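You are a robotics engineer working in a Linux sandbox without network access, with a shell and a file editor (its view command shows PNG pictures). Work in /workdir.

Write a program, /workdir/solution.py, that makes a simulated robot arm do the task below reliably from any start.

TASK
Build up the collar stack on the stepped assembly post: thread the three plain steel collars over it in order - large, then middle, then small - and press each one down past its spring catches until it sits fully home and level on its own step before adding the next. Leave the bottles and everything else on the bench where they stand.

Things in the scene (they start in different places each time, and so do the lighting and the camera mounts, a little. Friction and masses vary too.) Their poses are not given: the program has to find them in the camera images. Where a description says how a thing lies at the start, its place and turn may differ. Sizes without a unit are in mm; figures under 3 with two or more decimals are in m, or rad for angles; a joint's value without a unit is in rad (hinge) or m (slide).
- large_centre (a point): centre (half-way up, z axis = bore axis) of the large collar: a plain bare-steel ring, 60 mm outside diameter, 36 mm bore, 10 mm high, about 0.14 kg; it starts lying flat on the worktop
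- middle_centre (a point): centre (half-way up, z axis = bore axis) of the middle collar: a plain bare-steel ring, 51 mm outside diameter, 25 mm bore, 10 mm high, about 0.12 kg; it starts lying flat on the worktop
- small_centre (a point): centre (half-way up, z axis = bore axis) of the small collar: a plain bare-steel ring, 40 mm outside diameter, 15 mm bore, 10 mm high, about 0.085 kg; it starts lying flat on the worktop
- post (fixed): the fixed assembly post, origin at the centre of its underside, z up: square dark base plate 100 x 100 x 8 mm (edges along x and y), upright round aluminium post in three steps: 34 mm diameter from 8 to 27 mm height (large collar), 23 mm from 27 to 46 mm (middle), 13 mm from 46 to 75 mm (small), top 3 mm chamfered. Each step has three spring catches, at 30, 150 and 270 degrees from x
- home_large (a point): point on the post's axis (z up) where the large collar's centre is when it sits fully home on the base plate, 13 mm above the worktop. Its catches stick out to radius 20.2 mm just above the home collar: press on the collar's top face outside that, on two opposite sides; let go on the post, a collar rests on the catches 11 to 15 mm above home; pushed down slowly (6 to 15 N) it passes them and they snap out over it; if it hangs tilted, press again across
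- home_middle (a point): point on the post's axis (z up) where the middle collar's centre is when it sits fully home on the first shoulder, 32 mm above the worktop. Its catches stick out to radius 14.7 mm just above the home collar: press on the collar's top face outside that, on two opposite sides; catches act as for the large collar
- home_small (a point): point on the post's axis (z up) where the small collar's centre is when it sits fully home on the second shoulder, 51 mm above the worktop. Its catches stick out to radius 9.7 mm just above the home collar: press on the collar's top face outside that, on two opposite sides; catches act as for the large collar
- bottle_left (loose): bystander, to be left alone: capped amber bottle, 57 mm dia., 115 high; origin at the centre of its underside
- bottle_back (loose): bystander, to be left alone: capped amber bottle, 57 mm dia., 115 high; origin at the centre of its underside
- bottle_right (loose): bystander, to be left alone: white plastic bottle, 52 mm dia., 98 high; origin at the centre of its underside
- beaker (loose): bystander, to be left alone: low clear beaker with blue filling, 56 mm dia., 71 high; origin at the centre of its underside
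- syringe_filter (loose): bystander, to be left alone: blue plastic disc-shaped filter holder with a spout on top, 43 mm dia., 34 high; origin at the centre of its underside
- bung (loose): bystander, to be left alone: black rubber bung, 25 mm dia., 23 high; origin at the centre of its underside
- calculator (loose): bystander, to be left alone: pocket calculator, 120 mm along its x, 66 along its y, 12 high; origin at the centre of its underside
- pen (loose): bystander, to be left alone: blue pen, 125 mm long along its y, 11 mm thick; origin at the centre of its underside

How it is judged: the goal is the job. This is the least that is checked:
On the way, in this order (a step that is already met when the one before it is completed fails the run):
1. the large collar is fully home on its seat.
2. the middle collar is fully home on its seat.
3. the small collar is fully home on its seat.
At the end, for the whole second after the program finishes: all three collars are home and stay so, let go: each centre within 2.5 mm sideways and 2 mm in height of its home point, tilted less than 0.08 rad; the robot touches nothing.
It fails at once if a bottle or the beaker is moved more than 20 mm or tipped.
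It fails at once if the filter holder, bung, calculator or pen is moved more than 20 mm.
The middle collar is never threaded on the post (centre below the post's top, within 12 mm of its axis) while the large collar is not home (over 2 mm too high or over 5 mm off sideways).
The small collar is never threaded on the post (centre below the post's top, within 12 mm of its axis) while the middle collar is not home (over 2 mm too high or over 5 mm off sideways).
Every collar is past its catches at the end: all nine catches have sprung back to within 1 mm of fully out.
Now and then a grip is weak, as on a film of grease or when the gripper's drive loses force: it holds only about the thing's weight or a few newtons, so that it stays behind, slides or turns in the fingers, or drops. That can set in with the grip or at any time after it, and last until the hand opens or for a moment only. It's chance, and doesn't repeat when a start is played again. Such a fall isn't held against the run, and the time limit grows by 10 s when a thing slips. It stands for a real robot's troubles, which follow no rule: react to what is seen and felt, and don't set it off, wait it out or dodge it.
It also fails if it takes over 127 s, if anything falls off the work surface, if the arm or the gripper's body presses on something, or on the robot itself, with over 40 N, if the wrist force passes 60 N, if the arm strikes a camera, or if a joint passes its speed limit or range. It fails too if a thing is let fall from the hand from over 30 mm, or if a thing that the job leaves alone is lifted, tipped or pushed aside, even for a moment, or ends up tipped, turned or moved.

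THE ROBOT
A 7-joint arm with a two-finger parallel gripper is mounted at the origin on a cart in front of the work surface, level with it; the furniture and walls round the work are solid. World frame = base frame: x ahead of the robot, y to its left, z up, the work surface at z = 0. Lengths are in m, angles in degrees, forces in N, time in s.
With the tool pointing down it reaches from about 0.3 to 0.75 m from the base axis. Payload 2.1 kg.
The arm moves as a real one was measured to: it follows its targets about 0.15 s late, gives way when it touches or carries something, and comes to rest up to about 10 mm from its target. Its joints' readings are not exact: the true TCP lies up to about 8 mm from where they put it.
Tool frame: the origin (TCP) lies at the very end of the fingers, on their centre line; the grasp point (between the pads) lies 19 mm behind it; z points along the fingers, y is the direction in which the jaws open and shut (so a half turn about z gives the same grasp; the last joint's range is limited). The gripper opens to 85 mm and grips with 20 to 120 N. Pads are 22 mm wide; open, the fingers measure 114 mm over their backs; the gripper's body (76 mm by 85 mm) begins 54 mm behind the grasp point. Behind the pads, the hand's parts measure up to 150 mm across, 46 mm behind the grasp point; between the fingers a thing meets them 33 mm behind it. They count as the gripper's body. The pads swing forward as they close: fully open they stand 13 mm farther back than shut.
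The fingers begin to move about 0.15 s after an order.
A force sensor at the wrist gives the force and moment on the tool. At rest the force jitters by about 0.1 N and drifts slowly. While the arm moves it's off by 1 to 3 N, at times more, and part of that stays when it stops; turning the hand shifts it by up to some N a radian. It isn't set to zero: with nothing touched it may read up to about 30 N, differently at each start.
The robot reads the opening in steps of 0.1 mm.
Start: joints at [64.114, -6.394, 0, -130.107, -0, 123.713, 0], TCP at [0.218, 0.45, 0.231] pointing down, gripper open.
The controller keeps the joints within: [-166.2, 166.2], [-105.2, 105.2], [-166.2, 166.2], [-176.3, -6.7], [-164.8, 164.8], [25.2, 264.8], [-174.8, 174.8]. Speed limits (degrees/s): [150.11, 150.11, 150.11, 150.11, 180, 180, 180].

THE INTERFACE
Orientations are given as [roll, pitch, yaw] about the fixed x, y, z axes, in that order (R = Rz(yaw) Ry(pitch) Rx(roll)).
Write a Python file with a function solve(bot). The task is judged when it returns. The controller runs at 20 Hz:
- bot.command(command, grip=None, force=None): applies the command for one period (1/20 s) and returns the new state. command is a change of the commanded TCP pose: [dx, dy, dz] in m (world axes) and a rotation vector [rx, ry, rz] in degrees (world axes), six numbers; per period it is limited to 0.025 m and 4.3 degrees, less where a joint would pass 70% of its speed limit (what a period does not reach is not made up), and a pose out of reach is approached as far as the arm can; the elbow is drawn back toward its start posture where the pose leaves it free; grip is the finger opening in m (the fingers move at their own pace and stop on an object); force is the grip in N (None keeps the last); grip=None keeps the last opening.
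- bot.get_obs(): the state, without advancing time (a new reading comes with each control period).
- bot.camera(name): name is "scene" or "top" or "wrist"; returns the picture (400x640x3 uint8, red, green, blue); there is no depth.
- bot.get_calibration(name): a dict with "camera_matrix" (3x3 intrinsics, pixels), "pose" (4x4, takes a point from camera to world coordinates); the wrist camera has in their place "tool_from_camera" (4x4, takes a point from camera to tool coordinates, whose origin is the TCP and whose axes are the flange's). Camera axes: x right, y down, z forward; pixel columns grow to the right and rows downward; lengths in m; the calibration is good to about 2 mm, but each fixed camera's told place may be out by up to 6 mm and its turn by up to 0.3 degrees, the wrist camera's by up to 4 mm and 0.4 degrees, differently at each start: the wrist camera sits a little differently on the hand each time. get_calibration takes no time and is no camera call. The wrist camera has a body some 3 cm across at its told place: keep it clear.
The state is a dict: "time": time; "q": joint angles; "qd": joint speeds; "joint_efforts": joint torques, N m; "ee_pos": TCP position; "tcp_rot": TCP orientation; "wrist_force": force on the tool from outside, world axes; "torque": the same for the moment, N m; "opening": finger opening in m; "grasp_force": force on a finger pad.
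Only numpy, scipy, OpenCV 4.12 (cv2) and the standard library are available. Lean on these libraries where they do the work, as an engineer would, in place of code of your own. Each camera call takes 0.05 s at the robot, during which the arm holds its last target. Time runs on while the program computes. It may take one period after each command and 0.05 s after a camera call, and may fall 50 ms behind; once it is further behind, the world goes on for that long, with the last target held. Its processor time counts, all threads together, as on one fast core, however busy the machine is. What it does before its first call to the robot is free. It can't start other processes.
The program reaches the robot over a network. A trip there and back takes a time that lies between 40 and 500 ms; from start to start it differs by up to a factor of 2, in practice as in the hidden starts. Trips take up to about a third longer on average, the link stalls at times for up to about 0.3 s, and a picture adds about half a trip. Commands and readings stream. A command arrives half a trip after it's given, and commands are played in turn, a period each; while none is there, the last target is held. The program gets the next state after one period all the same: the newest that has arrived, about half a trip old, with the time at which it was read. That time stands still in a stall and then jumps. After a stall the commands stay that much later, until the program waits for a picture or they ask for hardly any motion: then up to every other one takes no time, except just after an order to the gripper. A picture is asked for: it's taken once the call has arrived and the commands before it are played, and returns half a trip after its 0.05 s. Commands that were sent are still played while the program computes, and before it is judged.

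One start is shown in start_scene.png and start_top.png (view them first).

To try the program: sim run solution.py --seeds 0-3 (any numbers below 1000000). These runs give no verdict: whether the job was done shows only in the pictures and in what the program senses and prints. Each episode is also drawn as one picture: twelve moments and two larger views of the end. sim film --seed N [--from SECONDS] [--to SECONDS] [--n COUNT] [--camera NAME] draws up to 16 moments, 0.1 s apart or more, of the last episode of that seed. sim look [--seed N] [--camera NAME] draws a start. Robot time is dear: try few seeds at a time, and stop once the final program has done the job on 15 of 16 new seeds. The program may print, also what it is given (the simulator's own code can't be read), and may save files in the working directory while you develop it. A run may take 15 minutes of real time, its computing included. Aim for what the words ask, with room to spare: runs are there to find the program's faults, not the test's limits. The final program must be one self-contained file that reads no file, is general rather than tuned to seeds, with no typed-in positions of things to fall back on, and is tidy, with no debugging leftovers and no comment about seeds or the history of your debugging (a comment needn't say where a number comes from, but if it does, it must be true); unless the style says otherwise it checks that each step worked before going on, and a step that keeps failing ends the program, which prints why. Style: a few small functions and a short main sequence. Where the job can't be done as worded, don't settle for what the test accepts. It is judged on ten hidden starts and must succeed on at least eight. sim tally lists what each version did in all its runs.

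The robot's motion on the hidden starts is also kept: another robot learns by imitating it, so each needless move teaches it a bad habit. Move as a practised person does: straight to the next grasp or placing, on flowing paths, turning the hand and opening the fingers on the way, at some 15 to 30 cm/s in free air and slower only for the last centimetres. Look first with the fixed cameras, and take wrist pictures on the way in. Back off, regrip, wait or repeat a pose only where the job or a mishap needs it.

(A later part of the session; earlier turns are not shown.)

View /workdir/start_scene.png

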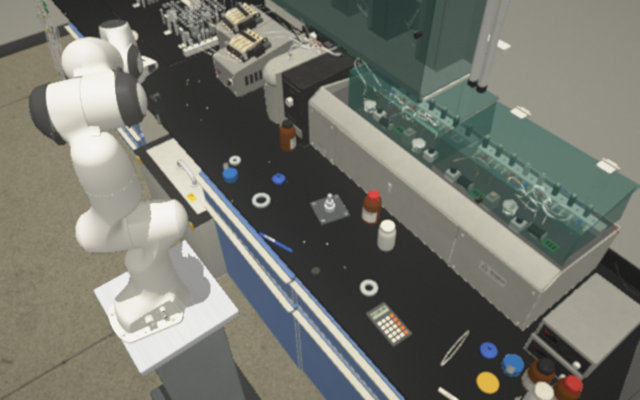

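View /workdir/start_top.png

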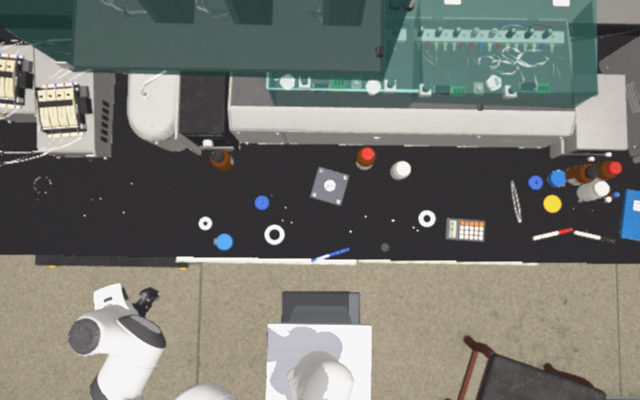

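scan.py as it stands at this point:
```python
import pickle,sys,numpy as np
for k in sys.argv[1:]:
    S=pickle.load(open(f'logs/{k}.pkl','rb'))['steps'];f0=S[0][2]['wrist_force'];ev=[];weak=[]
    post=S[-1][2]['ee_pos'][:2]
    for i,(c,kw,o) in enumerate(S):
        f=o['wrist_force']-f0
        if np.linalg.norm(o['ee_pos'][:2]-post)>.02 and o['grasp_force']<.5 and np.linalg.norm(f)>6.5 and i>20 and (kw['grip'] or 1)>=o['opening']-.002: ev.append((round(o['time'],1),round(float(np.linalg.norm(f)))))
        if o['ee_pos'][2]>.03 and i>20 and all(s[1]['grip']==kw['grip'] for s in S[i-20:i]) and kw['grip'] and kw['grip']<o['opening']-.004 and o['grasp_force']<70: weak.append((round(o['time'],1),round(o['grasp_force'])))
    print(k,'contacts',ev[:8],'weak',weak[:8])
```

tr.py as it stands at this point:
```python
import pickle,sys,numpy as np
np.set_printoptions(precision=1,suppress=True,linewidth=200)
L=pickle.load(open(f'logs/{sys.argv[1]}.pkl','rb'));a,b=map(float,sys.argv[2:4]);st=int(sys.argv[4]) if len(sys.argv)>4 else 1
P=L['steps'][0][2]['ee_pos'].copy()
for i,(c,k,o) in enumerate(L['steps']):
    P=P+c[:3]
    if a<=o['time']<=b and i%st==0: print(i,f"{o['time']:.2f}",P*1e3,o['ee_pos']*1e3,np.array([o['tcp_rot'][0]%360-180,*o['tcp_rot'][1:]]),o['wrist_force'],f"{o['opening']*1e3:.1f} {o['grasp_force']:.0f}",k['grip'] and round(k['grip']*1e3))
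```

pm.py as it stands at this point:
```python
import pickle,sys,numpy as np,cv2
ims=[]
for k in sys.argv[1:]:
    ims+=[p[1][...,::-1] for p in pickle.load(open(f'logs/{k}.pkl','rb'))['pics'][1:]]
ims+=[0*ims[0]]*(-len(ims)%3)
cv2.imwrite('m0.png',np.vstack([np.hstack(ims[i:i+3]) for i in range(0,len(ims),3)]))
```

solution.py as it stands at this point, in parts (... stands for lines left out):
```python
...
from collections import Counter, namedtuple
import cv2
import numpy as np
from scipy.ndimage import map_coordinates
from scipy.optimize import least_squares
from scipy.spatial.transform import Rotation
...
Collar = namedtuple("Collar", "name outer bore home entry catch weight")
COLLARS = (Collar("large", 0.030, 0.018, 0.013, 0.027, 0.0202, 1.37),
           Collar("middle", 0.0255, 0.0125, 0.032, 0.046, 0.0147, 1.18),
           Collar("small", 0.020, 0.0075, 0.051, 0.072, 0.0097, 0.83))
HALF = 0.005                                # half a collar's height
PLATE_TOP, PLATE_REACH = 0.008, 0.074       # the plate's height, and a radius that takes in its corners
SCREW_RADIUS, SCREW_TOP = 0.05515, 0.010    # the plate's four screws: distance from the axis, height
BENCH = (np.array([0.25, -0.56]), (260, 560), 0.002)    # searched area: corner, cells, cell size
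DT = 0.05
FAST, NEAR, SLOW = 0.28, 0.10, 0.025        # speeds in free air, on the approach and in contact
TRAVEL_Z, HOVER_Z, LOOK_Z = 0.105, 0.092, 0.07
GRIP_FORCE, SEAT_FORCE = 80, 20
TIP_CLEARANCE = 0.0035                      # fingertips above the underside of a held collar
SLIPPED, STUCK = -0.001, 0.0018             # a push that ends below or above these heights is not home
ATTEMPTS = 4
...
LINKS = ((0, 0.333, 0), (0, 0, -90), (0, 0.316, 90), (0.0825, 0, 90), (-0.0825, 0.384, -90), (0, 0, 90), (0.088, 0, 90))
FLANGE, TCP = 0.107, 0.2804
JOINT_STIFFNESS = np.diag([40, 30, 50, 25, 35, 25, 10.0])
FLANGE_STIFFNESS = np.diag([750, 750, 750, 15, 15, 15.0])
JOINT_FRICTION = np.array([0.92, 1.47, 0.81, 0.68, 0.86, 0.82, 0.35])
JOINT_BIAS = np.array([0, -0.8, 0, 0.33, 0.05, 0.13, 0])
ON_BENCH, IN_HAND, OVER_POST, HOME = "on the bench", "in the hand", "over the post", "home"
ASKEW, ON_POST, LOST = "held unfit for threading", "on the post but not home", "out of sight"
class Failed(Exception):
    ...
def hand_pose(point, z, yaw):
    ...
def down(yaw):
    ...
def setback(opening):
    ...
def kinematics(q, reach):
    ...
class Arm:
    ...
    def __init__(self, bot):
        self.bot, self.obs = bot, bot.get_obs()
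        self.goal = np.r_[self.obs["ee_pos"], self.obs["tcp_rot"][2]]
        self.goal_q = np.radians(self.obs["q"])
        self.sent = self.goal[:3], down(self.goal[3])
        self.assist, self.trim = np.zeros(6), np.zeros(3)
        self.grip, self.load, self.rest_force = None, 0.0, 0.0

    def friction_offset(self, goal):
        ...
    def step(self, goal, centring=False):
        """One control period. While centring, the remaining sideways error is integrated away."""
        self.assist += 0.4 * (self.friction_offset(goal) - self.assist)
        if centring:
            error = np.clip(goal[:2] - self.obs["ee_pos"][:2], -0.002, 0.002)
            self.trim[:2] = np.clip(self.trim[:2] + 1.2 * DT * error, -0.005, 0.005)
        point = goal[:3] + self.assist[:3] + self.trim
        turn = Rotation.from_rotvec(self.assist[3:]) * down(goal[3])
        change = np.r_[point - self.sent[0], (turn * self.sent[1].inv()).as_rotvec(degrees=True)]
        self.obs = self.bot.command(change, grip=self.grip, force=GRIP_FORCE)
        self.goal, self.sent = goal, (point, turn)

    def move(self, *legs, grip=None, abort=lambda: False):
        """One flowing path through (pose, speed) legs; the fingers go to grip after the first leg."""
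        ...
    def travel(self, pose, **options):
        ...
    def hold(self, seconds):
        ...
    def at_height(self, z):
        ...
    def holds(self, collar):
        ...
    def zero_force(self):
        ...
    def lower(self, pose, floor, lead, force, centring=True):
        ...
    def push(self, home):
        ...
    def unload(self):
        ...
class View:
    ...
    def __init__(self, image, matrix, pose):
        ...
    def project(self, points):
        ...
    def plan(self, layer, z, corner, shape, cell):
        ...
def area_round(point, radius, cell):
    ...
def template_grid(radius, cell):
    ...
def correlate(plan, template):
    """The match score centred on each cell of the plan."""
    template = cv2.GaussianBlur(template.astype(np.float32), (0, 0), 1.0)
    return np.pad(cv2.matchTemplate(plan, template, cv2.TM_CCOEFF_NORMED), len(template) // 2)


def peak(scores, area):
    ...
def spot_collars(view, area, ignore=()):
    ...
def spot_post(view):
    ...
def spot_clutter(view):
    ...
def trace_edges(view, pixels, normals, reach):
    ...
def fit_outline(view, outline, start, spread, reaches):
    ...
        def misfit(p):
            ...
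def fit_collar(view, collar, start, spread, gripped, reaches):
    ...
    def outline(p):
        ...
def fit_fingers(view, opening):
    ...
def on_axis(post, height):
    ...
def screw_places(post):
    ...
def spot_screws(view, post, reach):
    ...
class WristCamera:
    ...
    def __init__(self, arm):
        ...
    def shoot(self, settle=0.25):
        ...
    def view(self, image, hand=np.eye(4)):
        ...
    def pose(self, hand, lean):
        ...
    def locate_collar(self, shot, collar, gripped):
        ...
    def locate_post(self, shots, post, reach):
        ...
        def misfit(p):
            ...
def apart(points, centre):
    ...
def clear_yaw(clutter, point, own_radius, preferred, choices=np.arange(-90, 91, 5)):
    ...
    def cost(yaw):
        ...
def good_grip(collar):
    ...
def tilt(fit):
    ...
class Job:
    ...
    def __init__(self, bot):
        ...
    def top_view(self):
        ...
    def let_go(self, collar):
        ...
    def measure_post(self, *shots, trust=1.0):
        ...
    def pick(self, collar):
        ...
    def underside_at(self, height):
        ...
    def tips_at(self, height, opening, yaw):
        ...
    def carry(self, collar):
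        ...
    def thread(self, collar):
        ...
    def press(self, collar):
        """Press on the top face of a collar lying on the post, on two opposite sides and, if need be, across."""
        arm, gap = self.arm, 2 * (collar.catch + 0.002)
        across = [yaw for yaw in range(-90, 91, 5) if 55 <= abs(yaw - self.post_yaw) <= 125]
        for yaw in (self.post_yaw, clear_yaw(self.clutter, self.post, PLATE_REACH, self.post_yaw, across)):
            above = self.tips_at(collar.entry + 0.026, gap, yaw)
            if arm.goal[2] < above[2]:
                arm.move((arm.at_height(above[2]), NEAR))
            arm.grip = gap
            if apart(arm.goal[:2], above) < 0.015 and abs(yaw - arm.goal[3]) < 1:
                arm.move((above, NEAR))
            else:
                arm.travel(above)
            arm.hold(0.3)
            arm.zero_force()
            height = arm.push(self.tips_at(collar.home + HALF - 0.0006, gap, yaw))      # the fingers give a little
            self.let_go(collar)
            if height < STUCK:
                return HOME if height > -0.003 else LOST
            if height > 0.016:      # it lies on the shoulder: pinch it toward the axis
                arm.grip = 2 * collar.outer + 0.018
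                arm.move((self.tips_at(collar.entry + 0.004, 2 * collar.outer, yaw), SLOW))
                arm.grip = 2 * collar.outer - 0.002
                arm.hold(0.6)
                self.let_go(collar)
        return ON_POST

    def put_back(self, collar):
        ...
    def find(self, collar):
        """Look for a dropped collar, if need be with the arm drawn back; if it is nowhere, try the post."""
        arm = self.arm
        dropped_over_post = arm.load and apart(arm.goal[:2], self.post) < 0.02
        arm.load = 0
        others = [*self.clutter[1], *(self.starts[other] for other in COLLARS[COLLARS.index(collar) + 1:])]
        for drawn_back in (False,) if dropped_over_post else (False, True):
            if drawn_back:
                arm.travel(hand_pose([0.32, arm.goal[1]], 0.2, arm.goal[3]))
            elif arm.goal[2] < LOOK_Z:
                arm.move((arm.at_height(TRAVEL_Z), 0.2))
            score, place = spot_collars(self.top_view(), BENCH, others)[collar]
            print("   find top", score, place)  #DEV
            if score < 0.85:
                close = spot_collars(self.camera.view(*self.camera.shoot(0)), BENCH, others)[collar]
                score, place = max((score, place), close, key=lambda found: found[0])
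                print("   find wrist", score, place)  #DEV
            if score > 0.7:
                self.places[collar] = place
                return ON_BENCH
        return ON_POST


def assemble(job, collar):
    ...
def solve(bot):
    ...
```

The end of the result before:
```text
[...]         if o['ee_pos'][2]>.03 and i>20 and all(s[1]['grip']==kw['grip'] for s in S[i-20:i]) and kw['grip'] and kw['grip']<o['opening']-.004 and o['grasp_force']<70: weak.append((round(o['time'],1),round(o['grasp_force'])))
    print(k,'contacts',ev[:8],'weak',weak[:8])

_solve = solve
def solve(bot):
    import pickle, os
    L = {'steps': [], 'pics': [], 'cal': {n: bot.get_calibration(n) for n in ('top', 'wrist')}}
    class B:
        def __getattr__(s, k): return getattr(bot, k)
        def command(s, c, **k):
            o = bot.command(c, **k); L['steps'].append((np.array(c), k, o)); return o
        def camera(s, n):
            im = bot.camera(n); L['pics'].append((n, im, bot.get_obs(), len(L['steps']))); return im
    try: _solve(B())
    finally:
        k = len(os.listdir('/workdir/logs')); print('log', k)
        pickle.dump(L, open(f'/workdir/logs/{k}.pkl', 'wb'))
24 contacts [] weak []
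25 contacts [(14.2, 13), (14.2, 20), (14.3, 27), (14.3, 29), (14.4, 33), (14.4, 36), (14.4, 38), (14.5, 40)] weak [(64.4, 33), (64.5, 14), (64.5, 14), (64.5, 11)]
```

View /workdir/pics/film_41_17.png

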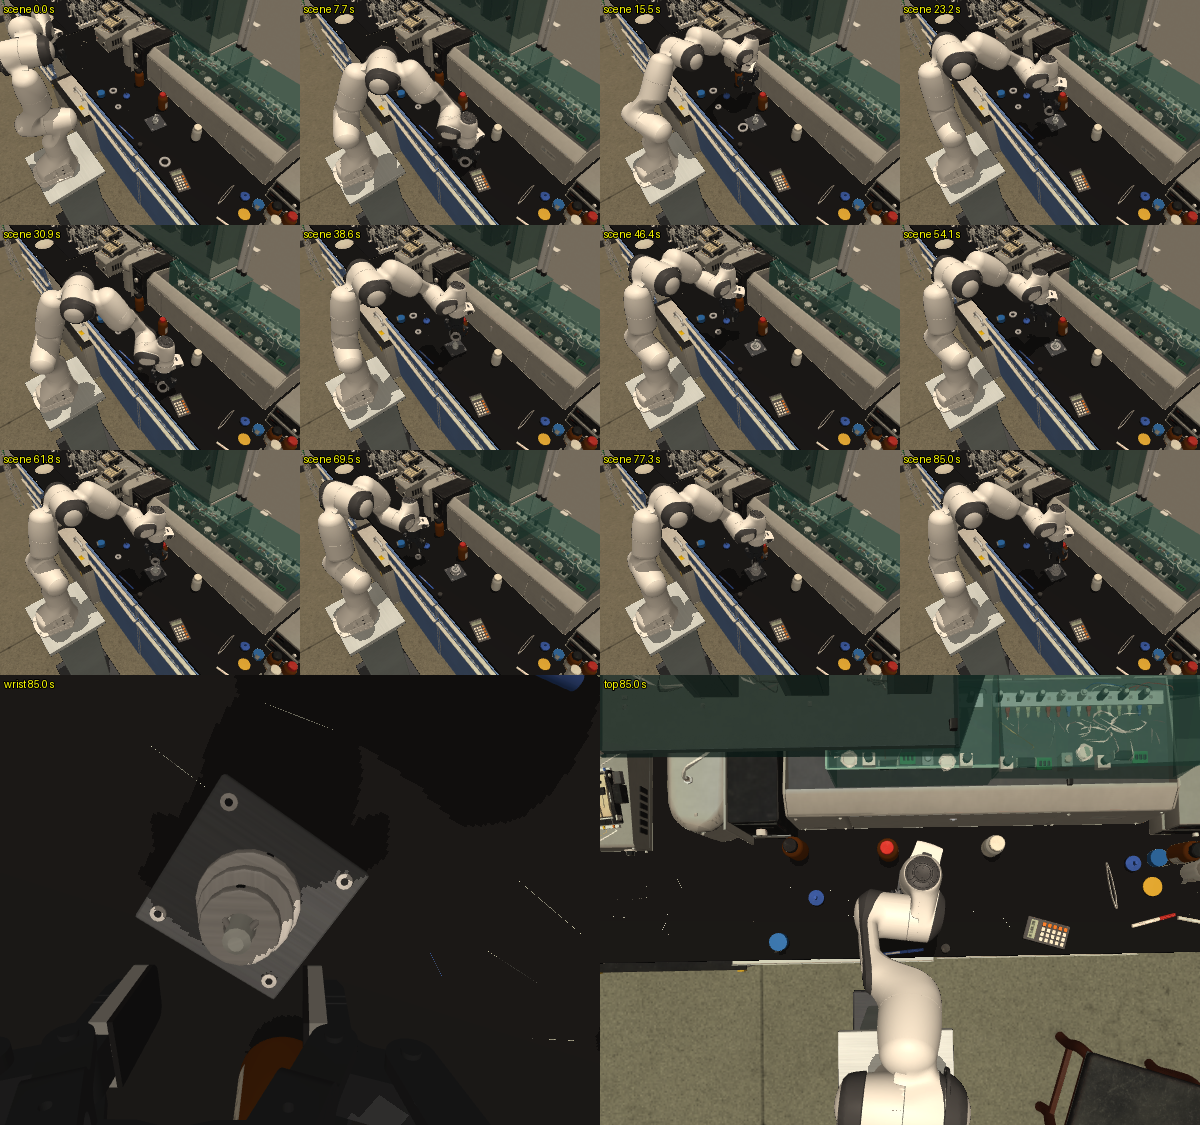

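```bash
cd /workdir && python - <<'E'
s=open('solution.py').read()
s=s.replace('''    """The match score centred on each cell of the plan."""
    template = cv2.GaussianBlur(template.astype(np.float32), (0, 0), 1.0)
    return np.pad(cv2.matchTemplate(plan, template, cv2.TM_CCOEFF_NORMED), len(template) // 2)
''','''    """The match score centred on each cell of the plan; a featureless patch scores nothing."""
    template = cv2.GaussianBlur(template.astype(np.float32), (0, 0), 1.0)
    mean, square = cv2.blur(plan, template.shape), cv2.blur(plan * plan, template.shape)
    textured = square > 1.0004 * mean ** 2
    return textured * np.pad(cv2.matchTemplate(plan, template, cv2.TM_CCOEFF_NORMED), len(template) // 2)
''')
s=s.replace('''others = [*self.clutter[1], *(self.starts[other] for other in COLLARS[COLLARS.index(collar) + 1:])]''','''waiting = [self.starts[other] for other in COLLARS[COLLARS.index(collar) + 1:]]
        others = [*self.clutter[1], *self.clutter[2], *waiting]''')
open('solution.py','w').write(s)
E
cat > t.py <<'E'
import pickle,numpy as np,time,solution as S
from scipy.spatial.transform import Rotation
np.set_printoptions(precision=3,suppress=True)
for k in range(18,26):
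    L=pickle.load(open(f'logs/{k}.pkl','rb'));c=L['cal']
    v=S.View(L['pics'][0][1],c['top']['camera_matrix'],c['top']['pose']); cl=S.spot_clutter(v)
    print(k,[round(float(s),2) for s,_ in S.spot_collars(v,S.BENCH).values()],round(float(S.spot_post(v)[0]),2),[len(x) for x in cl])
    for j,(n,im,o,i) in enumerate(L['pics'][1:],1):
        if n=='top': v=S.View(im,c['top']['camera_matrix'],c['top']['pose'])
        elif L['pics'][j-1][0]=='top' and j>1:
            h=np.eye(4);h[:3,:3]=Rotation.from_euler('xyz',o['tcp_rot'],degrees=True).as_matrix();h[:3,3]=o['ee_pos']
            v=S.View(im,c['wrist']['camera_matrix'],h@c['wrist']['tool_from_camera'])
        else: continue
        t=time.time();r=S.spot_collars(v,S.BENCH,[*cl[1],*cl[2]])
        print('   ',n,round(o['time'],1),[(round(float(s),2),p[:2]) for s,p in r.values()],round(time.time()-t,2))
E
python t.py
```

```text
18 [0.92, 0.93, 0.9] 0.99 [6357, 2026, 3723]
    top 8.8 [(0.93, array([0.582, 0.298])), (0.94, array([ 0.482, -0.282])), (0.52, array([ 0.69, -0.06]))] 0.06
    wrist 11.7 [(0.88, array([0.586, 0.29 ])), (0.29, array([0.622, 0.272])), (0.44, array([0.542, 0.096]))] 0.06
19 [0.94, 0.94, 0.92] 0.97 [6121, 2066, 3581]
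    top 8.9 [(0.96, array([0.59, 0.34])), (0.4, array([0.614, 0.27 ])), (0.94, array([ 0.466, -0.316]))] 0.05
    wrist 11.6 [(0.87, array([0.594, 0.34 ])), (0.33, array([0.672, 0.35 ])), (0.49, array([0.486, 0.31 ]))] 0.05
    top 32.7 [(0.4, array([0.332, 0.424])), (0.4, array([ 0.57 , -0.026])), (0.93, array([ 0.466, -0.316]))] 0.05
    wrist 35.9 [(0.36, array([0.52 , 0.358])), (0.35, array([0.51 , 0.324])), (0.45, array([0.656, 0.438]))] 0.08
    top 36.6 [(0.17, array([ 0.432, -0.312])), (0.95, array([0.48 , 0.112])), (0.93, array([ 0.466, -0.316]))] 0.05
    wrist 39.7 [(0.13, array([0.62 , 0.196])), (0.91, array([0.486, 0.11 ])), (0.48, array([0.338, 0.072]))] 0.05
20 [0.93, 0.94, 0.94] 0.96 [6687, 2511, 3994]
21 [0.93, 0.94, 0.93] 0.99 [6064, 2005, 3615]
    top 54.7 [(0.39, array([0.322, 0.424])), (0.35, array([0.382, 0.108])), (0.94, array([ 0.452, -0.1  ]))] 0.05
    wrist 56.9 [(0.31, array([0.468, 0.05 ])), (0.27, array([ 0.554, -0.114])), (0.9, array([ 0.466, -0.106]))] 0.06
22 [0.94, 0.95, 0.95] 0.98 [6157, 2097, 3667]
23 [0.94, 0.94, 0.94] 0.99 [6371, 2185, 3743]
    top 11.0 [(0.39, array([0.328, 0.426])), (0.95, array([0.584, 0.364])), (0.56, array([0.648, 0.   ]))] 0.06
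    wrist 11.5 [(0.3, array([ 0.616, -0.074])), (0.29, array([0.54 , 0.052])), (0.89, array([0.462, 0.174]))] 0.06
    top 25.8 [(0.39, array([0.328, 0.426])), (0.17, array([0.504, 0.052])), (0.57, array([ 0.656, -0.01 ]))] 0.06
    wrist 26.2 [(0.29, array([ 0.626, -0.076])), (0.42, array([0.576, 0.004])), (0.89, array([0.462, 0.174]))] 0.05
    top 39.2 [(0.39, array([0.328, 0.426])), (0.3, array([ 0.45 , -0.076])), (0.58, array([ 0.662, -0.008]))] 0.05
    wrist 39.6 [(0.29, array([0.618, 0.054])), (0.31, array([0.514, 0.004])), (0.91, array([0.454, 0.062]))] 0.05
24 [0.94, 0.94, 0.93] 0.98 [6298, 2127, 3830]
    top 42.2 [(0.38, array([0.322, 0.416])), (0.36, array([0.398, 0.092])), (0.54, array([ 0.608, -0.078]))] 0.06
    wrist 42.7 [(0.33, array([ 0.614, -0.026])), (0.27, array([0.496, 0.012])), (0.5, array([ 0.48 , -0.048]))] 0.05
    top 46.2 [(0.38, array([0.32, 0.42])), (0.36, array([0.458, 0.198])), (0.63, array([0.62 , 0.242]))] 0.05
    wrist 46.6 [(0.23, array([0.606, 0.156])), (0.37, array([0.67 , 0.246])), (0.45, array([0.564, 0.048]))] 0.05
    top 49.3 [(0.29, array([0.51 , 0.076])), (0.43, array([0.326, 0.404])), (0.58, array([0.298, 0.264]))] 0.06
    wrist 49.8 [(0.33, array([0.732, 0.34 ])), (0.38, array([0.392, 0.03 ])), (0.56, array([0.334, 0.126]))] 0.05
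25 [0.96, 0.97, 0.96] 0.98 [6486, 2161, 4046]
    top 11.5 [(0.4, array([0.32 , 0.426])), (0.97, array([0.476, 0.308])), (0.97, array([0.426, 0.172]))] 0.06
    wrist 12.0 [(0.83, array([ 0.46 , -0.052])), (0.33, array([ 0.584, -0.018])), (0.46, array([0.56 , 0.222]))] 0.06
    top 16.1 [(0.93, array([ 0.452, -0.048])), (0.45, array([ 0.408, -0.392])), (0.55, array([0.64 , 0.104]))] 0.06
    wrist 19.2 [(0.71, array([ 0.466, -0.054])), (0.32, array([ 0.504, -0.034])), (0.51, array([0.604, 0.15 ]))] 0.05
    top 53.2 [(0.4, array([0.32 , 0.424])), (0.97, array([0.48, 0.32])), (0.5, array([ 0.61 , -0.018]))] 0.05
    wrist 56.2 [(0.28, array([0.588, 0.288])), (0.9, array([0.492, 0.318])), (0.44, array([0.31, 0.4 ]))] 0.05
```

```bash
cd /workdir && . ./mk.sh; mk "[('late','low','descent'),('mid','late','hover'),('hover','stay','late')]"; sim run fault.py --seeds 20-22 2>&1 | grep -v -E '^\s+(post|xy|grip|look)' | tail -150; python scan.py 26 27 28
```

```text
seed 20: ran (57.03 s, 0.1 s of it while the program computed)
  peaks (forces smoothed over 0.04 s; joint_speed as a share of its limit): {'wrist_N': 33.1, 'joint_speed': 0.43}
  printed:
      6.1 s: the large collar is in the hand
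       INJECT mid
      8.6 s: the large collar is out of sight
       find top 0.35414428 [0.71  0.326 0.005]
       find wrist 0.35414428 [0.71  0.326 0.005]
      9.7 s: the large collar is on the post but not home
       push 13.0 [-0.05  1.3  13.17] 20.5 0.044422 10
       push 19.0833 [-1.41  0.47 13.05] 27.2 0.044422 13
     19.6 s: the large collar is on the post but not home
       push 24.9833 [-0.04  1.17 13.22] 20.6 0.044422 10
       push 31.0667 [-1.5   0.03 13.04] 26.0 0.044422 13
     31.6 s: the large collar is on the post but not home
       push 36.9583 [-0.19  1.25 13.19] 20.5 0.044422 10
       push 43.025 [-1.53  0.06 13.02] 27.1 0.044422 13
     43.5 s: the large collar is on the post but not home
       push 48.8333 [-0.13  1.25 13.21] 21.0 0.044422 10
       push 54.825 [-1.49  0.07 13.1 ] 26.1 0.044422 13
     55.4 s: the large collar is on the post but not home
    Stopped: the large collar is on the post but not home again after 4 tries
    log 26
seed 21: ran (66.39 s, 0.09 s of it while the program computed)
  peaks (forces smoothed over 0.04 s; joint_speed as a share of its limit): {'wrist_N': 28.08, 'joint_speed': 0.37}
  printed:
      7.8 s: the large collar is in the hand
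       INJECT hover
       hover 11.1417 -0.88 [-1.  -0.4] 0.04
     11.1 s: the large collar is out of sight
       find top 0.3940442 [0.332 0.43  0.005]
       find wrist 0.3940442 [0.332 0.43  0.005]
     12.3 s: the large collar is on the post but not home
       push 16.4083 [ 3.16 -1.26 -0.61] 20.8 0.044422 10
     16.9 s: the large collar is home
     24.9 s: the middle collar is in the hand
       INJECT stay
     26.6 s: the middle collar is out of sight
       find top 0.37877297 [0.392 0.164 0.005]
       find wrist 0.78503186 [0.452 0.206 0.005]
     27.9 s: the middle collar is on the bench
     33.0 s: the middle collar is in the hand
       INJECT None
       hover 36.4667 0.23 [-0.1  2.6] 0.6
     36.5 s: the middle collar is over the post
       entry True 38.275 [-0.4  0.3 -2.6] [ 2.  -0.4  0. ]
       push 40.1583 [ 0.54  0.02 -0.34] 20.0 0.046417 85
     40.7 s: the middle collar is home
     47.1 s: the small collar is in the hand
       INJECT late
       hover 51.0083 -2.64 [-0.5 -5.1] 0.1
     51.0 s: the small collar is out of sight
       find top 0.59220743 [ 0.684 -0.114  0.005]
       find wrist 0.9227036 [0.484 0.    0.005]
     52.2 s: the small collar is on the bench
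     57.1 s: the small collar is in the hand
       INJECT None
       hover 59.8167 -0.22 [-0.7  0.9] 0.53
     59.8 s: the small collar is over the post
       entry True 61.1667 [-0.5 -0.2 -2.6] [ 1.1 -0.4  0. ]
       push 63.2917 [0.38 0.53 0.57] 20.6 0.034713 83
     63.8 s: the small collar is home
    log 28
seed 22: ran (57.03 s, 0.09 s of it while the program computed)
  peaks (forces smoothed over 0.04 s; joint_speed as a share of its limit): {'wrist_N': 36.99, 'joint_speed': 0.26}
  printed:
      6.3 s: the large collar is in the hand
       INJECT late
       hover 9.725 -0.89 [-0.5  0.4] 0.08
      9.7 s: the large collar is out of sight
       find top 0.41550863 [0.326 0.42  0.005]
       find wrist 0.41550863 [0.326 0.42  0.005]
     10.9 s: the large collar is on the post but not home
       push 14.7917 [ 1.98  0.43 -0.47] 21.1 0.044422 10
     15.3 s: the large collar is home
     21.9 s: the middle collar is in the hand
       INJECT low
     24.1 s: the middle collar is out of sight
       find top 0.92764556 [0.572 0.372 0.005]
     24.1 s: the middle collar is on the bench
     30.5 s: the middle collar is in the hand
       INJECT None
       hover 34.5083 0.29 [0.1 2.4] 0.74
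     34.5 s: the middle collar is over the post
       entry True 36.3333 [-0.4 -0.3 -3.4] [ 1.7 -0.4  0. ]
       push 38.0417 [ 0.89  0.79 -0.33] 21.3 0.046018 85
     38.5 s: the middle collar is home
     44.0 s: the small collar is in the hand
       INJECT descent
       hover 47.0333 -0.19 [-0.8  2. ] 0.66
     47.0 s: the small collar is over the post
       entry True 48.5417 [ 0.3  0.4 -3.5] [ 1. -1.  0.]
     49.1 s: the small collar is on the post but not home
       push 54.0417 [-0.2   0.73 -0.84] 25.0 0.023408 12
     54.6 s: the small collar is home
    log 27
seed 20 drawn, picture: /workdir/pics/film_44_20.png
seed 21 drawn, picture: /workdir/pics/film_44_21.png
seed 22 drawn, picture: /workdir/pics/film_44_22.png
3 run
26 contacts [] weak []
27 contacts [] weak []
28 contacts [] weak []
```

View /workdir/pics/film_44_20.png

```bash
cd /workdir && python - <<'E'
import pickle,cv2,numpy as np
L=pickle.load(open('logs/26.pkl','rb'))
print([(n,round(o['time'],1)) for n,_,o,_ in L['pics']])
ims=[p[1] for p in L['pics']]
cv2.imwrite('m.png',np.vstack([np.hstack([ims[0],ims[2]]),np.hstack([ims[3],ims[4]])])[...,::-1])
E
python tr.py 26 6 14 3
```

View /workdir/m.png

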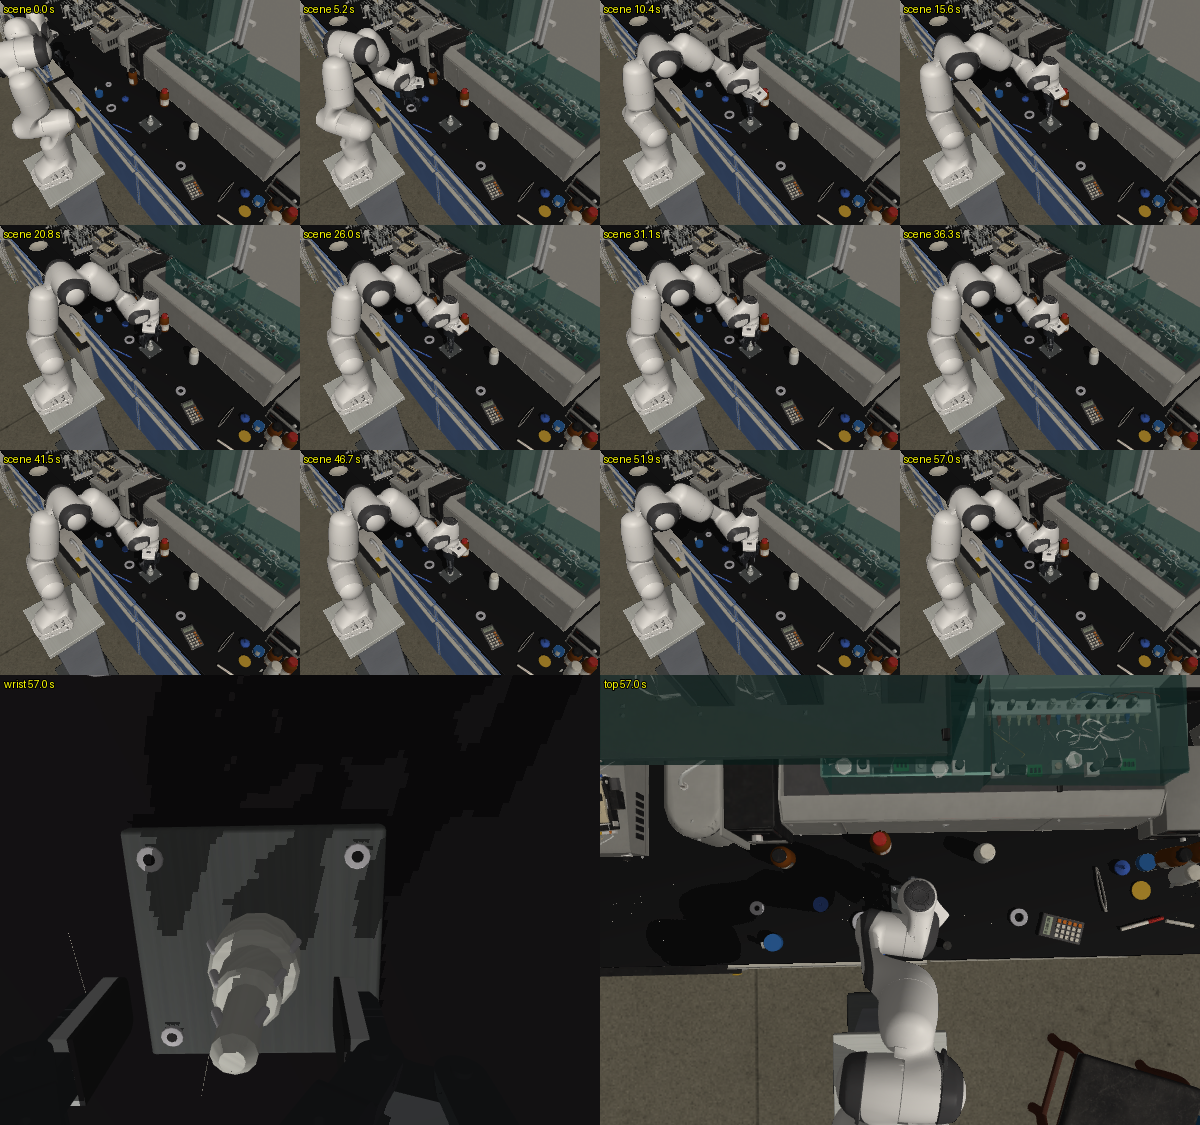

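```text
[('top', 0.3), ('wrist', 3.7), ('wrist', 6.1), ('top', 9.2), ('wrist', 9.7)]
90 6.27 [414.  182.3   9.8] [416.4 184.3   4.2] [ 0.3 -0.1 14.8] [ 8.4 -2.6  7.3] 55.2 85 46
93 6.38 [410.8 180.8  23.7] [416.4 184.3   4.2] [ 0.3 -0.1 14.8] [ 8.5 -2.6  7.3] 55.2 85 46
96 6.38 [410.  180.4  47.7] [416.4 184.3   4.2] [ 0.3 -0.1 14.8] [ 8.5 -2.6  7.3] 55.2 85 46
99 6.71 [409.8 180.1  75.2] [416.5 184.3   4.3] [ 0.2 -0.1 15. ] [ 9.2 -1.7  1.3] 55.2 85 46
102 6.85 [412.3 173.2  98.7] [416.6 184.3   4.4] [ 0.1 -0.1 15.2] [ 9.5 -2.1  0.2] 55.2 84 46
105 7.01 [421.3 149.9 110.7] [417.1 185.1  10. ] [-0.  -0.2 15.2] [ 9.3 -2.  -0.1] 55.2 84 46
108 7.13 [436.2 114.6 113.4] [418.1 186.9  26.1] [ 0.  -0.2 15.2] [ 9.7 -2.4 -0.6] 55.2 85 46
111 7.28 [451.9  77.  114.3] [419.3 188.3  54.9] [ 0.1 -0.3 15.2] [ 9.7 -0.6  0.3] 55.2 85 62
114 7.47 [466.7  39.2 115. ] [419.7 183.1  92.8] [ 0.3 -0.4 14.3] [ 9.3 -0.2  1.6] 55.2 85 62
117 7.61 [484.6   4.2 110.7] [425.5 161.1 107.8] [ 0.2 -0.4 10.9] [ 9.6 -1.   0.3] 55.2 84 62
120 7.67 [500.  -32.4 110.3] [430.5 144.8 110.3] [ 0.2 -0.4  8.5] [10.9 -1.2  0.7] 55.2 84 46
123 7.90 [511.1 -60.  109.5] [449.6  83.1 112.9] [ 0.3 -0.6 -2. ] [ 9.  -1.7  1.9] 61.4 0 46
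126 8.06 [515.3 -70.3 105.1] [464.2  43.4 117.6] [ 0.3 -0.9 -9.6] [10.  -1.3  2.6] 61.4 0 46
129 8.20 [515.6 -71.1  98.4] [478.5   7.4 116.9] [  0.1  -1.  -16.6] [11.  -2.3  1.5] 61.4 0 46
132 8.37 [518.4 -70.3  93.3] [495.9 -34.  113.5] [  0.1  -0.8 -24.9] [10.6 -2.4  2.1] 50.8 0 46
135 8.50 [521.4 -70.3  91.5] [507.1 -61.1 111.8] [  0.   -0.7 -30.2] [10.2 -4.1  1.6] 46.0 0 46
138 9.78 [517.5 -71.9  92.9] [515.1 -70.8  93. ] [ -0.1   0.2 -34.9] [10.  -3.1  1.7] 46.0 0 44
141 9.90 [517.6 -73.3  86.8] [515.1 -70.9  93. ] [ -0.1   0.2 -34.9] [10.2 -3.2  1.8] 46.0 0 44
144 10.07 [517.7 -73.3  76. ] [515.1 -70.9  93. ] [ -0.1   0.2 -34.9] [10.2 -3.1  1.6] 46.0 0 44
147 10.22 [518.2 -70.   62.6] [514.8 -70.7  92.6] [ -0.1   0.2 -34.9] [10.4 -3.1  1.8] 44.4 0 44
150 10.32 [518.2 -69.   52.6] [513.7 -70.5  90.5] [ -0.    0.2 -34.9] [10.3 -3.5  2.1] 44.4 0 44
153 10.53 [518.1 -68.7  48.9] [511.8 -70.5  78.2] [ -0.2   0.1 -34.9] [10.3 -3.8  1.8] 44.4 0 44
156 10.67 [520.  -68.9  48.6] [511.4 -70.2  65. ] [ -0.4   0.1 -34.8] [10.  -2.7  1. ] 44.4 0 44
159 10.82 [520.  -68.9  48.6] [511.6 -69.5  53.3] [ -0.3   0.1 -34.9] [10.1 -3.1  1.1] 44.4 0 44
162 10.97 [520.1 -70.4  47.4] [512.2 -69.5  49.1] [ -0.2   0.1 -35. ] [10.2 -3.1  1.2] 44.4 0 44
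165 11.12 [520.3 -72.2  43.7] [513.2 -69.4  49.6] [ -0.   0. -35.] [ 9.9 -3.4  1.8] 44.4 0 44
168 11.25 [520.3 -72.5  39.9] [513.7 -69.2  49.8] [  0.1   0.  -35. ] [10.  -3.1  1.9] 44.4 0 44
171 11.40 [520.3 -72.5  36.2] [513.6 -68.9  49.6] [  0.1   0.1 -35. ] [10.1 -3.3  1.8] 44.4 0 44
174 11.54 [520.3 -72.4  32.4] [513.3 -69.1  48.5] [  0.1   0.1 -35.1] [10.2 -3.6  2. ] 44.4 0 44
177 11.72 [520.3 -72.3  28.6] [512.9 -69.3  43.6] [ -0.    0.1 -35. ] [10.3 -3.2  1.6] 44.4 0 44
180 11.88 [520.3 -72.3  24.8] [513.9 -68.5  40.5] [  0.    0.  -34.9] [10.5 -2.4  1.9] 44.4 0 44
183 12.01 [520.3 -72.2  21.1] [513.8 -68.7  37. ] [ -0.    0.  -34.9] [10.4 -2.6  2.1] 44.4 0 44
186 12.17 [520.3 -72.1  17.3] [513.9 -68.7  33.1] [  0.    0.  -34.9] [10.8 -2.5  2.2] 44.4 0 44
189 12.32 [520.4 -72.1  13.5] [514.  -68.8  29.2] [  0.    0.  -34.9] [10.5 -2.7  2.4] 44.4 0 44
192 12.47 [520.4 -72.    9.7] [514.2 -68.7  28.8] [  0.1   0.  -34.8] [ 4.3 -1.6 12.8] 44.4 6 44
195 12.57 [520.4 -72.    6. ] [514.1 -68.7  28.7] [  0.1   0.  -34.8] [ 4.4 -2.1 14.6] 44.4 7 44
198 12.78 [520.4 -71.9   2.2] [514.1 -68.7  28.6] [  0.2   0.1 -34.8] [ 4.6 -2.2 16.6] 44.4 8 44
201 12.91 [520.4 -71.8  -1.6] [514.  -68.7  28.5] [  0.2   0.1 -34.8] [ 4.5 -2.4 19.6] 44.4 9 44
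204 13.00 [520.4 -71.8  -2. ] [513.9 -68.7  28.4] [  0.2   0.2 -34.8] [ 3.9 -2.3 21.8] 44.4 10 44
207 13.20 [520.4 -71.8  12. ] [514.  -68.7  28.2] [  0.3   0.2 -34.8] [ 2.1 -2.3 27. ] 44.4 13 44
210 13.32 [517.7 -71.5  28.1] [514.  -68.6  28.1] [  0.3   0.2 -34.8] [ 1.3 -2.1 30. ] 44.4 14 44
213 13.50 [517.7 -71.5  28.1] [514.  -68.7  28. ] [  0.4   0.2 -34.8] [ 0.5 -2.1 32.4] 44.4 15 72
216 13.68 [515.8 -71.1  29.2] [514.2 -68.8  28.4] [  0.3   0.1 -34.7] [ 2.  -2.  21.2] 44.4 10 72
219 13.80 [511.  -70.3  34.6] [514.4 -68.8  28.9] [  0.2   0.  -34.6] [ 3.6 -2.   9.4] 44.4 4 72
222 13.89 [509.  -70.   43.3] [514.4 -69.   28.9] [  0.1  -0.  -34.6] [11.2 -3.2  1.6] 46.8 0 72
```

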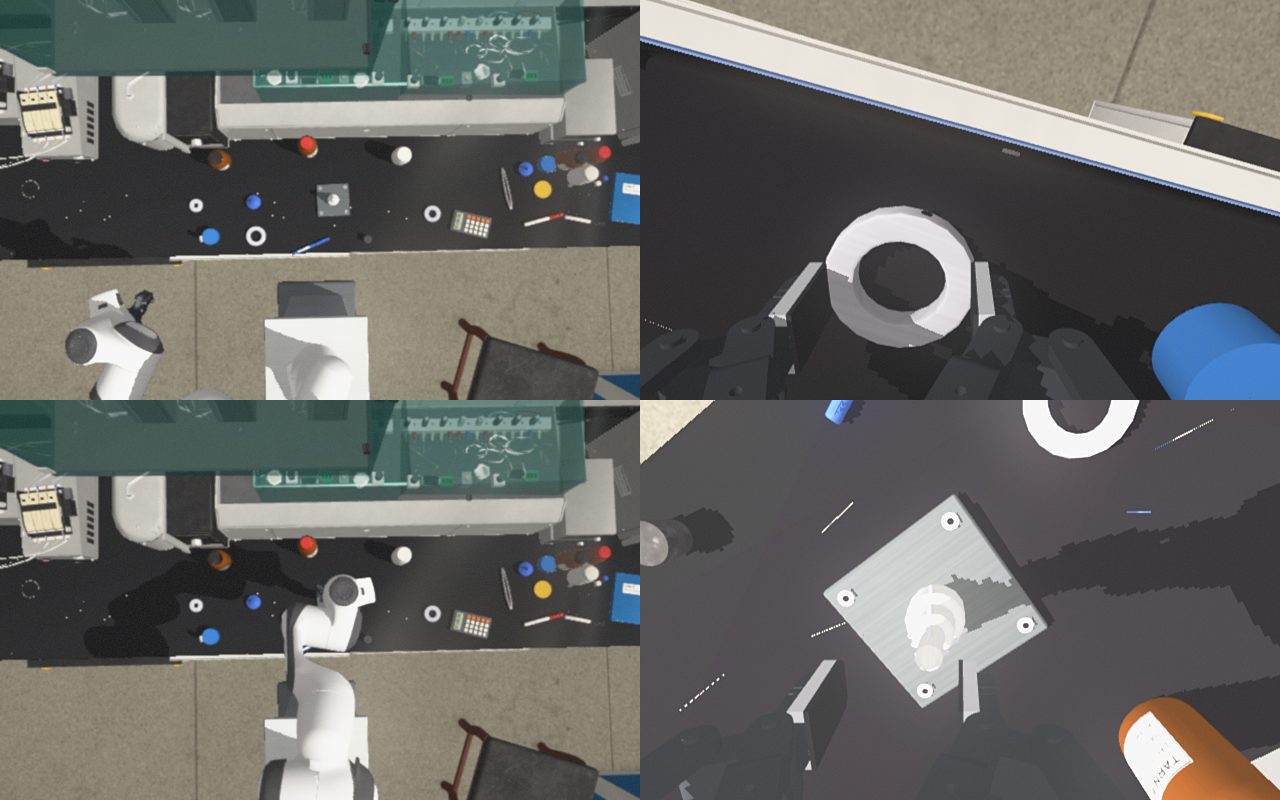

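```bash
cd /workdir && python - <<'E'
s=open('solution.py').read()
def R(a,b):
    global s
    assert s.count(a)==1,a
    s=s.replace(a,b)
R('''        self.grip, self.load, self.rest_force = None, 0.0, 0.0
''','''        self.grip, self.load, self.rest_force = None, 0.0, 0.0
        self.last_felt = self.goal[:2]      # where the pads last pressed on something
''')
R('''        self.goal, self.sent = goal, (point, turn)
''','''        self.goal, self.sent = goal, (point, turn)
        if self.obs["grasp_force"] > 1:
            self.last_felt = self.obs["ee_pos"][:2]
''')
R('''arm.load and apart(arm.goal[:2], self.post) < 0.02''','''arm.load and apart(arm.last_felt, self.post) < 0.03''')
R('''                arm.travel(above)
            arm.hold(0.3)
''','''                arm.travel(above)
            self.measure_post(self.camera.shoot(0.3), trust=0.5)
''')
R('''                arm.hold(0.6)
                self.let_go(collar)
        return ON_POST
''','''                arm.hold(0.6)
                self.let_go(collar)
        return LOST     # make sure that it is on the post at all before pressing again
''')
open('solution.py','w').write(s)
E
. ./mk.sh; mk "[('mid','descent','off')]"; sim run fault.py --seeds 20 2>&1 | grep -v -E '^\s+(xy|grip|look)' | tail -150;  mk "[('off','push','mid'),('late','off','push')]"; sim run fault.py --seeds 23-24 2>&1 | grep -v -E '^\s+(xy|grip|look)' | tail -150; python scan.py 29 30 31
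```

```text
seed 20: ran (73.83 s, 0.08 s of it while the program computed)
  peaks (forces smoothed over 0.04 s; joint_speed as a share of its limit): {'wrist_N': 30.05, 'joint_speed': 0.37}
  printed:
      6.1 s: the large collar is in the hand
       INJECT mid
      8.6 s: the large collar is out of sight
       find top 0.35414538 [0.71  0.326 0.005]
       find wrist 0.35414538 [0.71  0.326 0.005]
       find top 0.9398042 [0.462 0.06  0.005]
     11.4 s: the large collar is on the bench
     16.9 s: the large collar is in the hand
       INJECT None
       hover 19.7083 0.12 [-0.2  2.1] 0.67
       post [[0, 1, 2, 3]] [522.21 -64.37   5.21] [ 1.03  0.   -0.    0.   -0.  ] 0.5
       post [[0, 1, 2, 3], [0, 1, 2]] [522.17 -62.19   4.55] [ 1.    0.64  0.83  1.32 -1.09] 0.29
     21.7 s: the large collar is over the post
       entry True 22.9667 [-1.   0.3 -3. ] [1.  0.3 0. ]
       push 24.6667 [ 1.62 -0.51  0.1 ] 21.2 0.055062 87
     25.2 s: the large collar is home
     31.1 s: the middle collar is in the hand
       INJECT descent
       hover 34.4833 0.13 [0.3 2.2] 0.62
       post [[0, 1, 2, 3]] [522.3  -62.54   4.64] [ 0.99  0.64  0.83  1.32 -1.09] 0.03
     34.5 s: the middle collar is over the post
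       entry True 36.4333 [-1.  -3.8 -3. ] [ 1.7 -0.7  0. ]
     37.0 s: the middle collar is on the post but not home
       post [[0, 1, 2, 3]] [522.12 -62.3    4.32] [ 1.    0.64  0.83  1.32 -1.09] 0.05
       push 42.1 [ 0.11  0.19 -0.04] 25.8 0.033383 13
     42.7 s: the middle collar is home
     48.7 s: the small collar is in the hand
       INJECT off
       hover 52.4417 0.03 [1.2 2. ] 0.5
       post [[0, 1, 2, 3]] [522.18 -61.35   4.15] [ 0.94  0.64  0.83  1.32 -1.09] 0.25
     53.8 s: the small collar is on the post but not home
       post [[0, 1, 2, 3]] [522.06 -61.96   4.4 ] [ 1.    0.64  0.83  1.32 -1.09] 0.05
       push 58.275 [-1.05  0.09 -5.74] 0.3 0.023408 0
     58.8 s: the small collar is out of sight
       find top 0.92882353 [ 0.61  -0.024  0.005]
     59.6 s: the small collar is on the bench
     64.6 s: the small collar is in the hand
       INJECT None
       hover 67.35 -0.44 [-0.1  1.5] 0.53
       post [[0, 1, 2]] [522.56 -62.03   4.29] [ 0.96  0.64  0.83  1.32 -1.09] 0.02
     67.3 s: the small collar is over the post
       entry True 68.6417 [-0.2 -0.1 -2.7] [1.2 0.5 0. ]
       push 70.925 [0.72 0.85 0.51] 28.3 0.034447 84
     71.5 s: the small collar is home
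    log 29
seed 20 drawn, picture: /workdir/pics/film_45_20.png
1 run
seed 23: ran (57.96 s, 0.1 s of it while the program computed)
  peaks (forces smoothed over 0.04 s; joint_speed as a share of its limit): {'wrist_N': 32.01, 'joint_speed': 0.45}
  printed:
      7.7 s: the large collar is in the hand
       INJECT late
       hover 11.175 -0.11 [-1.2 -1.2] 0.09
       post [[0, 1, 2, 3]] [497.97  15.63   4.75] [62.7  0.  -0.   0.  -0. ] 0.36
     11.2 s: the large collar is out of sight
       find top 0.42343724 [0.33  0.42  0.005]
       find wrist 0.42343724 [0.33  0.42  0.005]
       find top 0.4264302 [0.326 0.062 0.005]
       find wrist 0.4264302 [0.326 0.062 0.005]
     15.1 s: the large collar is on the post but not home
       post [[0, 1, 2, 3]] [497.67  16.51   4.56] [62.76  0.   -0.    0.   -0.  ] 0.47
       push 20.4667 [ 3.14 -2.12 -0.41] 20.6 0.044422 10
     21.0 s: the large collar is home
     27.1 s: the middle collar is in the hand
       INJECT off
       hover 30.8917 0.05 [0. 3.] 0.72
       post [[0, 1, 2]] [498.89  16.19   4.86] [62.76  0.   -0.    0.   -0.  ] 0.36
     32.8 s: the middle collar is on the post but not home
       post [[0, 1, 2]] [497.8   16.23   4.33] [62.79  0.   -0.    0.   -0.  ] 0.37
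       push 37.525 [ 0.54 -0.57 -0.18] 20.7 0.033383 10
     38.1 s: the middle collar is home
     43.3 s: the small collar is in the hand
       INJECT push
       hover 46.1583 0.08 [-0.5  2.9] 0.73
       post [[0, 1, 2]] [498.05  16.01   4.5 ] [62.81  0.   -0.    0.   -0.  ] 0.33
     46.2 s: the small collar is over the post
       entry True 47.4917 [-0.8  0.  -2.6] [0.9 0.1 0. ]
       push 49.15 [ 0.85  0.66 -5.18] 3.0 0.038703 14
     49.7 s: the small collar is on the post but not home
       post [[0, 1, 2]] [498.01  15.7    4.53] [62.74  0.   -0.    0.   -0.  ] 0.35
       push 55.05 [-0.41 -0.27 -0.19] 22.4 0.023408 11
     55.5 s: the small collar is home
    log 31
seed 24: ran (63.49 s, 0.09 s of it while the program computed)
  peaks (forces smoothed over 0.04 s; joint_speed as a share of its limit): {'wrist_N': 31.76, 'joint_speed': 0.42}
  printed:
      6.0 s: the large collar is in the hand
       INJECT off
       hover 9.6833 0.05 [-1.   2.3] 0.65
       post [[0, 1, 2]] [494.61 -71.31   5.04] [-0.07  0.    0.   -0.   -0.  ] 0.13
       post [[0, 1, 2], [0, 1, 2]] [493.14 -69.31   4.22] [-0.02 -0.32  0.88  0.64 -1.87] 0.41
     13.1 s: the large collar is on the post but not home
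       post [[0, 1, 2, 3]] [492.85 -69.58   4.03] [ 0.06 -0.32  0.88  0.64 -1.87] 0.32
       push 17.7167 [0.07 1.45 0.21] 20.1 0.044422 10
     18.3 s: the large collar is home
     24.2 s: the middle collar is in the hand
       INJECT push
       hover 27.6083 0.21 [0.8 0.5] 0.6
       post [[0, 1, 2, 3]] [492.11 -68.79   4.16] [-0.01 -0.32  0.88  0.64 -1.87] 0.2
     27.6 s: the middle collar is over the post
       entry True 29.4583 [ 0.1 -0.2 -3. ] [ 1.6 -0.6  0. ]
       push 30.725 [ 0.97 -0.38 -5.36] 1.7 0.051072000000000006 1
     31.4 s: the middle collar is on the post but not home
       post [[0, 1, 2, 3]] [492.39 -69.5    4.07] [-0.   -0.32  0.88  0.64 -1.87] 0.22
       push 36.7167 [ 0.58 -0.06  0.05] 27.9 0.033383 14
     37.3 s: the middle collar is home
     44.2 s: the small collar is in the hand
       INJECT mid
     46.4 s: the small collar is out of sight
       find top 0.6394229 [0.694 0.374 0.005]
       find wrist 0.6394229 [0.694 0.374 0.005]
       find top 0.9103756 [ 0.494 -0.154  0.005]
     49.1 s: the small collar is on the bench
     54.7 s: the small collar is in the hand
       INJECT None
       hover 57.375 -0.36 [0.1 1.3] 0.47
       post [[0, 1, 2]] [493.06 -69.41   4.83] [ 0.07 -0.32  0.88  0.64 -1.87] 0.05
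     57.4 s: the small collar is over the post
       entry True 58.675 [-0.2  0.7 -3.5] [ 1.  -0.7  0. ]
       push 60.5083 [ 1.19 -0.37  0.48] 20.6 0.035245 83
     61.1 s: the small collar is home
    log 30
seed 23 drawn, picture: /workdir/pics/film_47_23.png
seed 24 drawn, picture: /workdir/pics/film_47_24.png
2 run
29 contacts [] weak []
30 contacts [] weak []
31 contacts [] weak []
```

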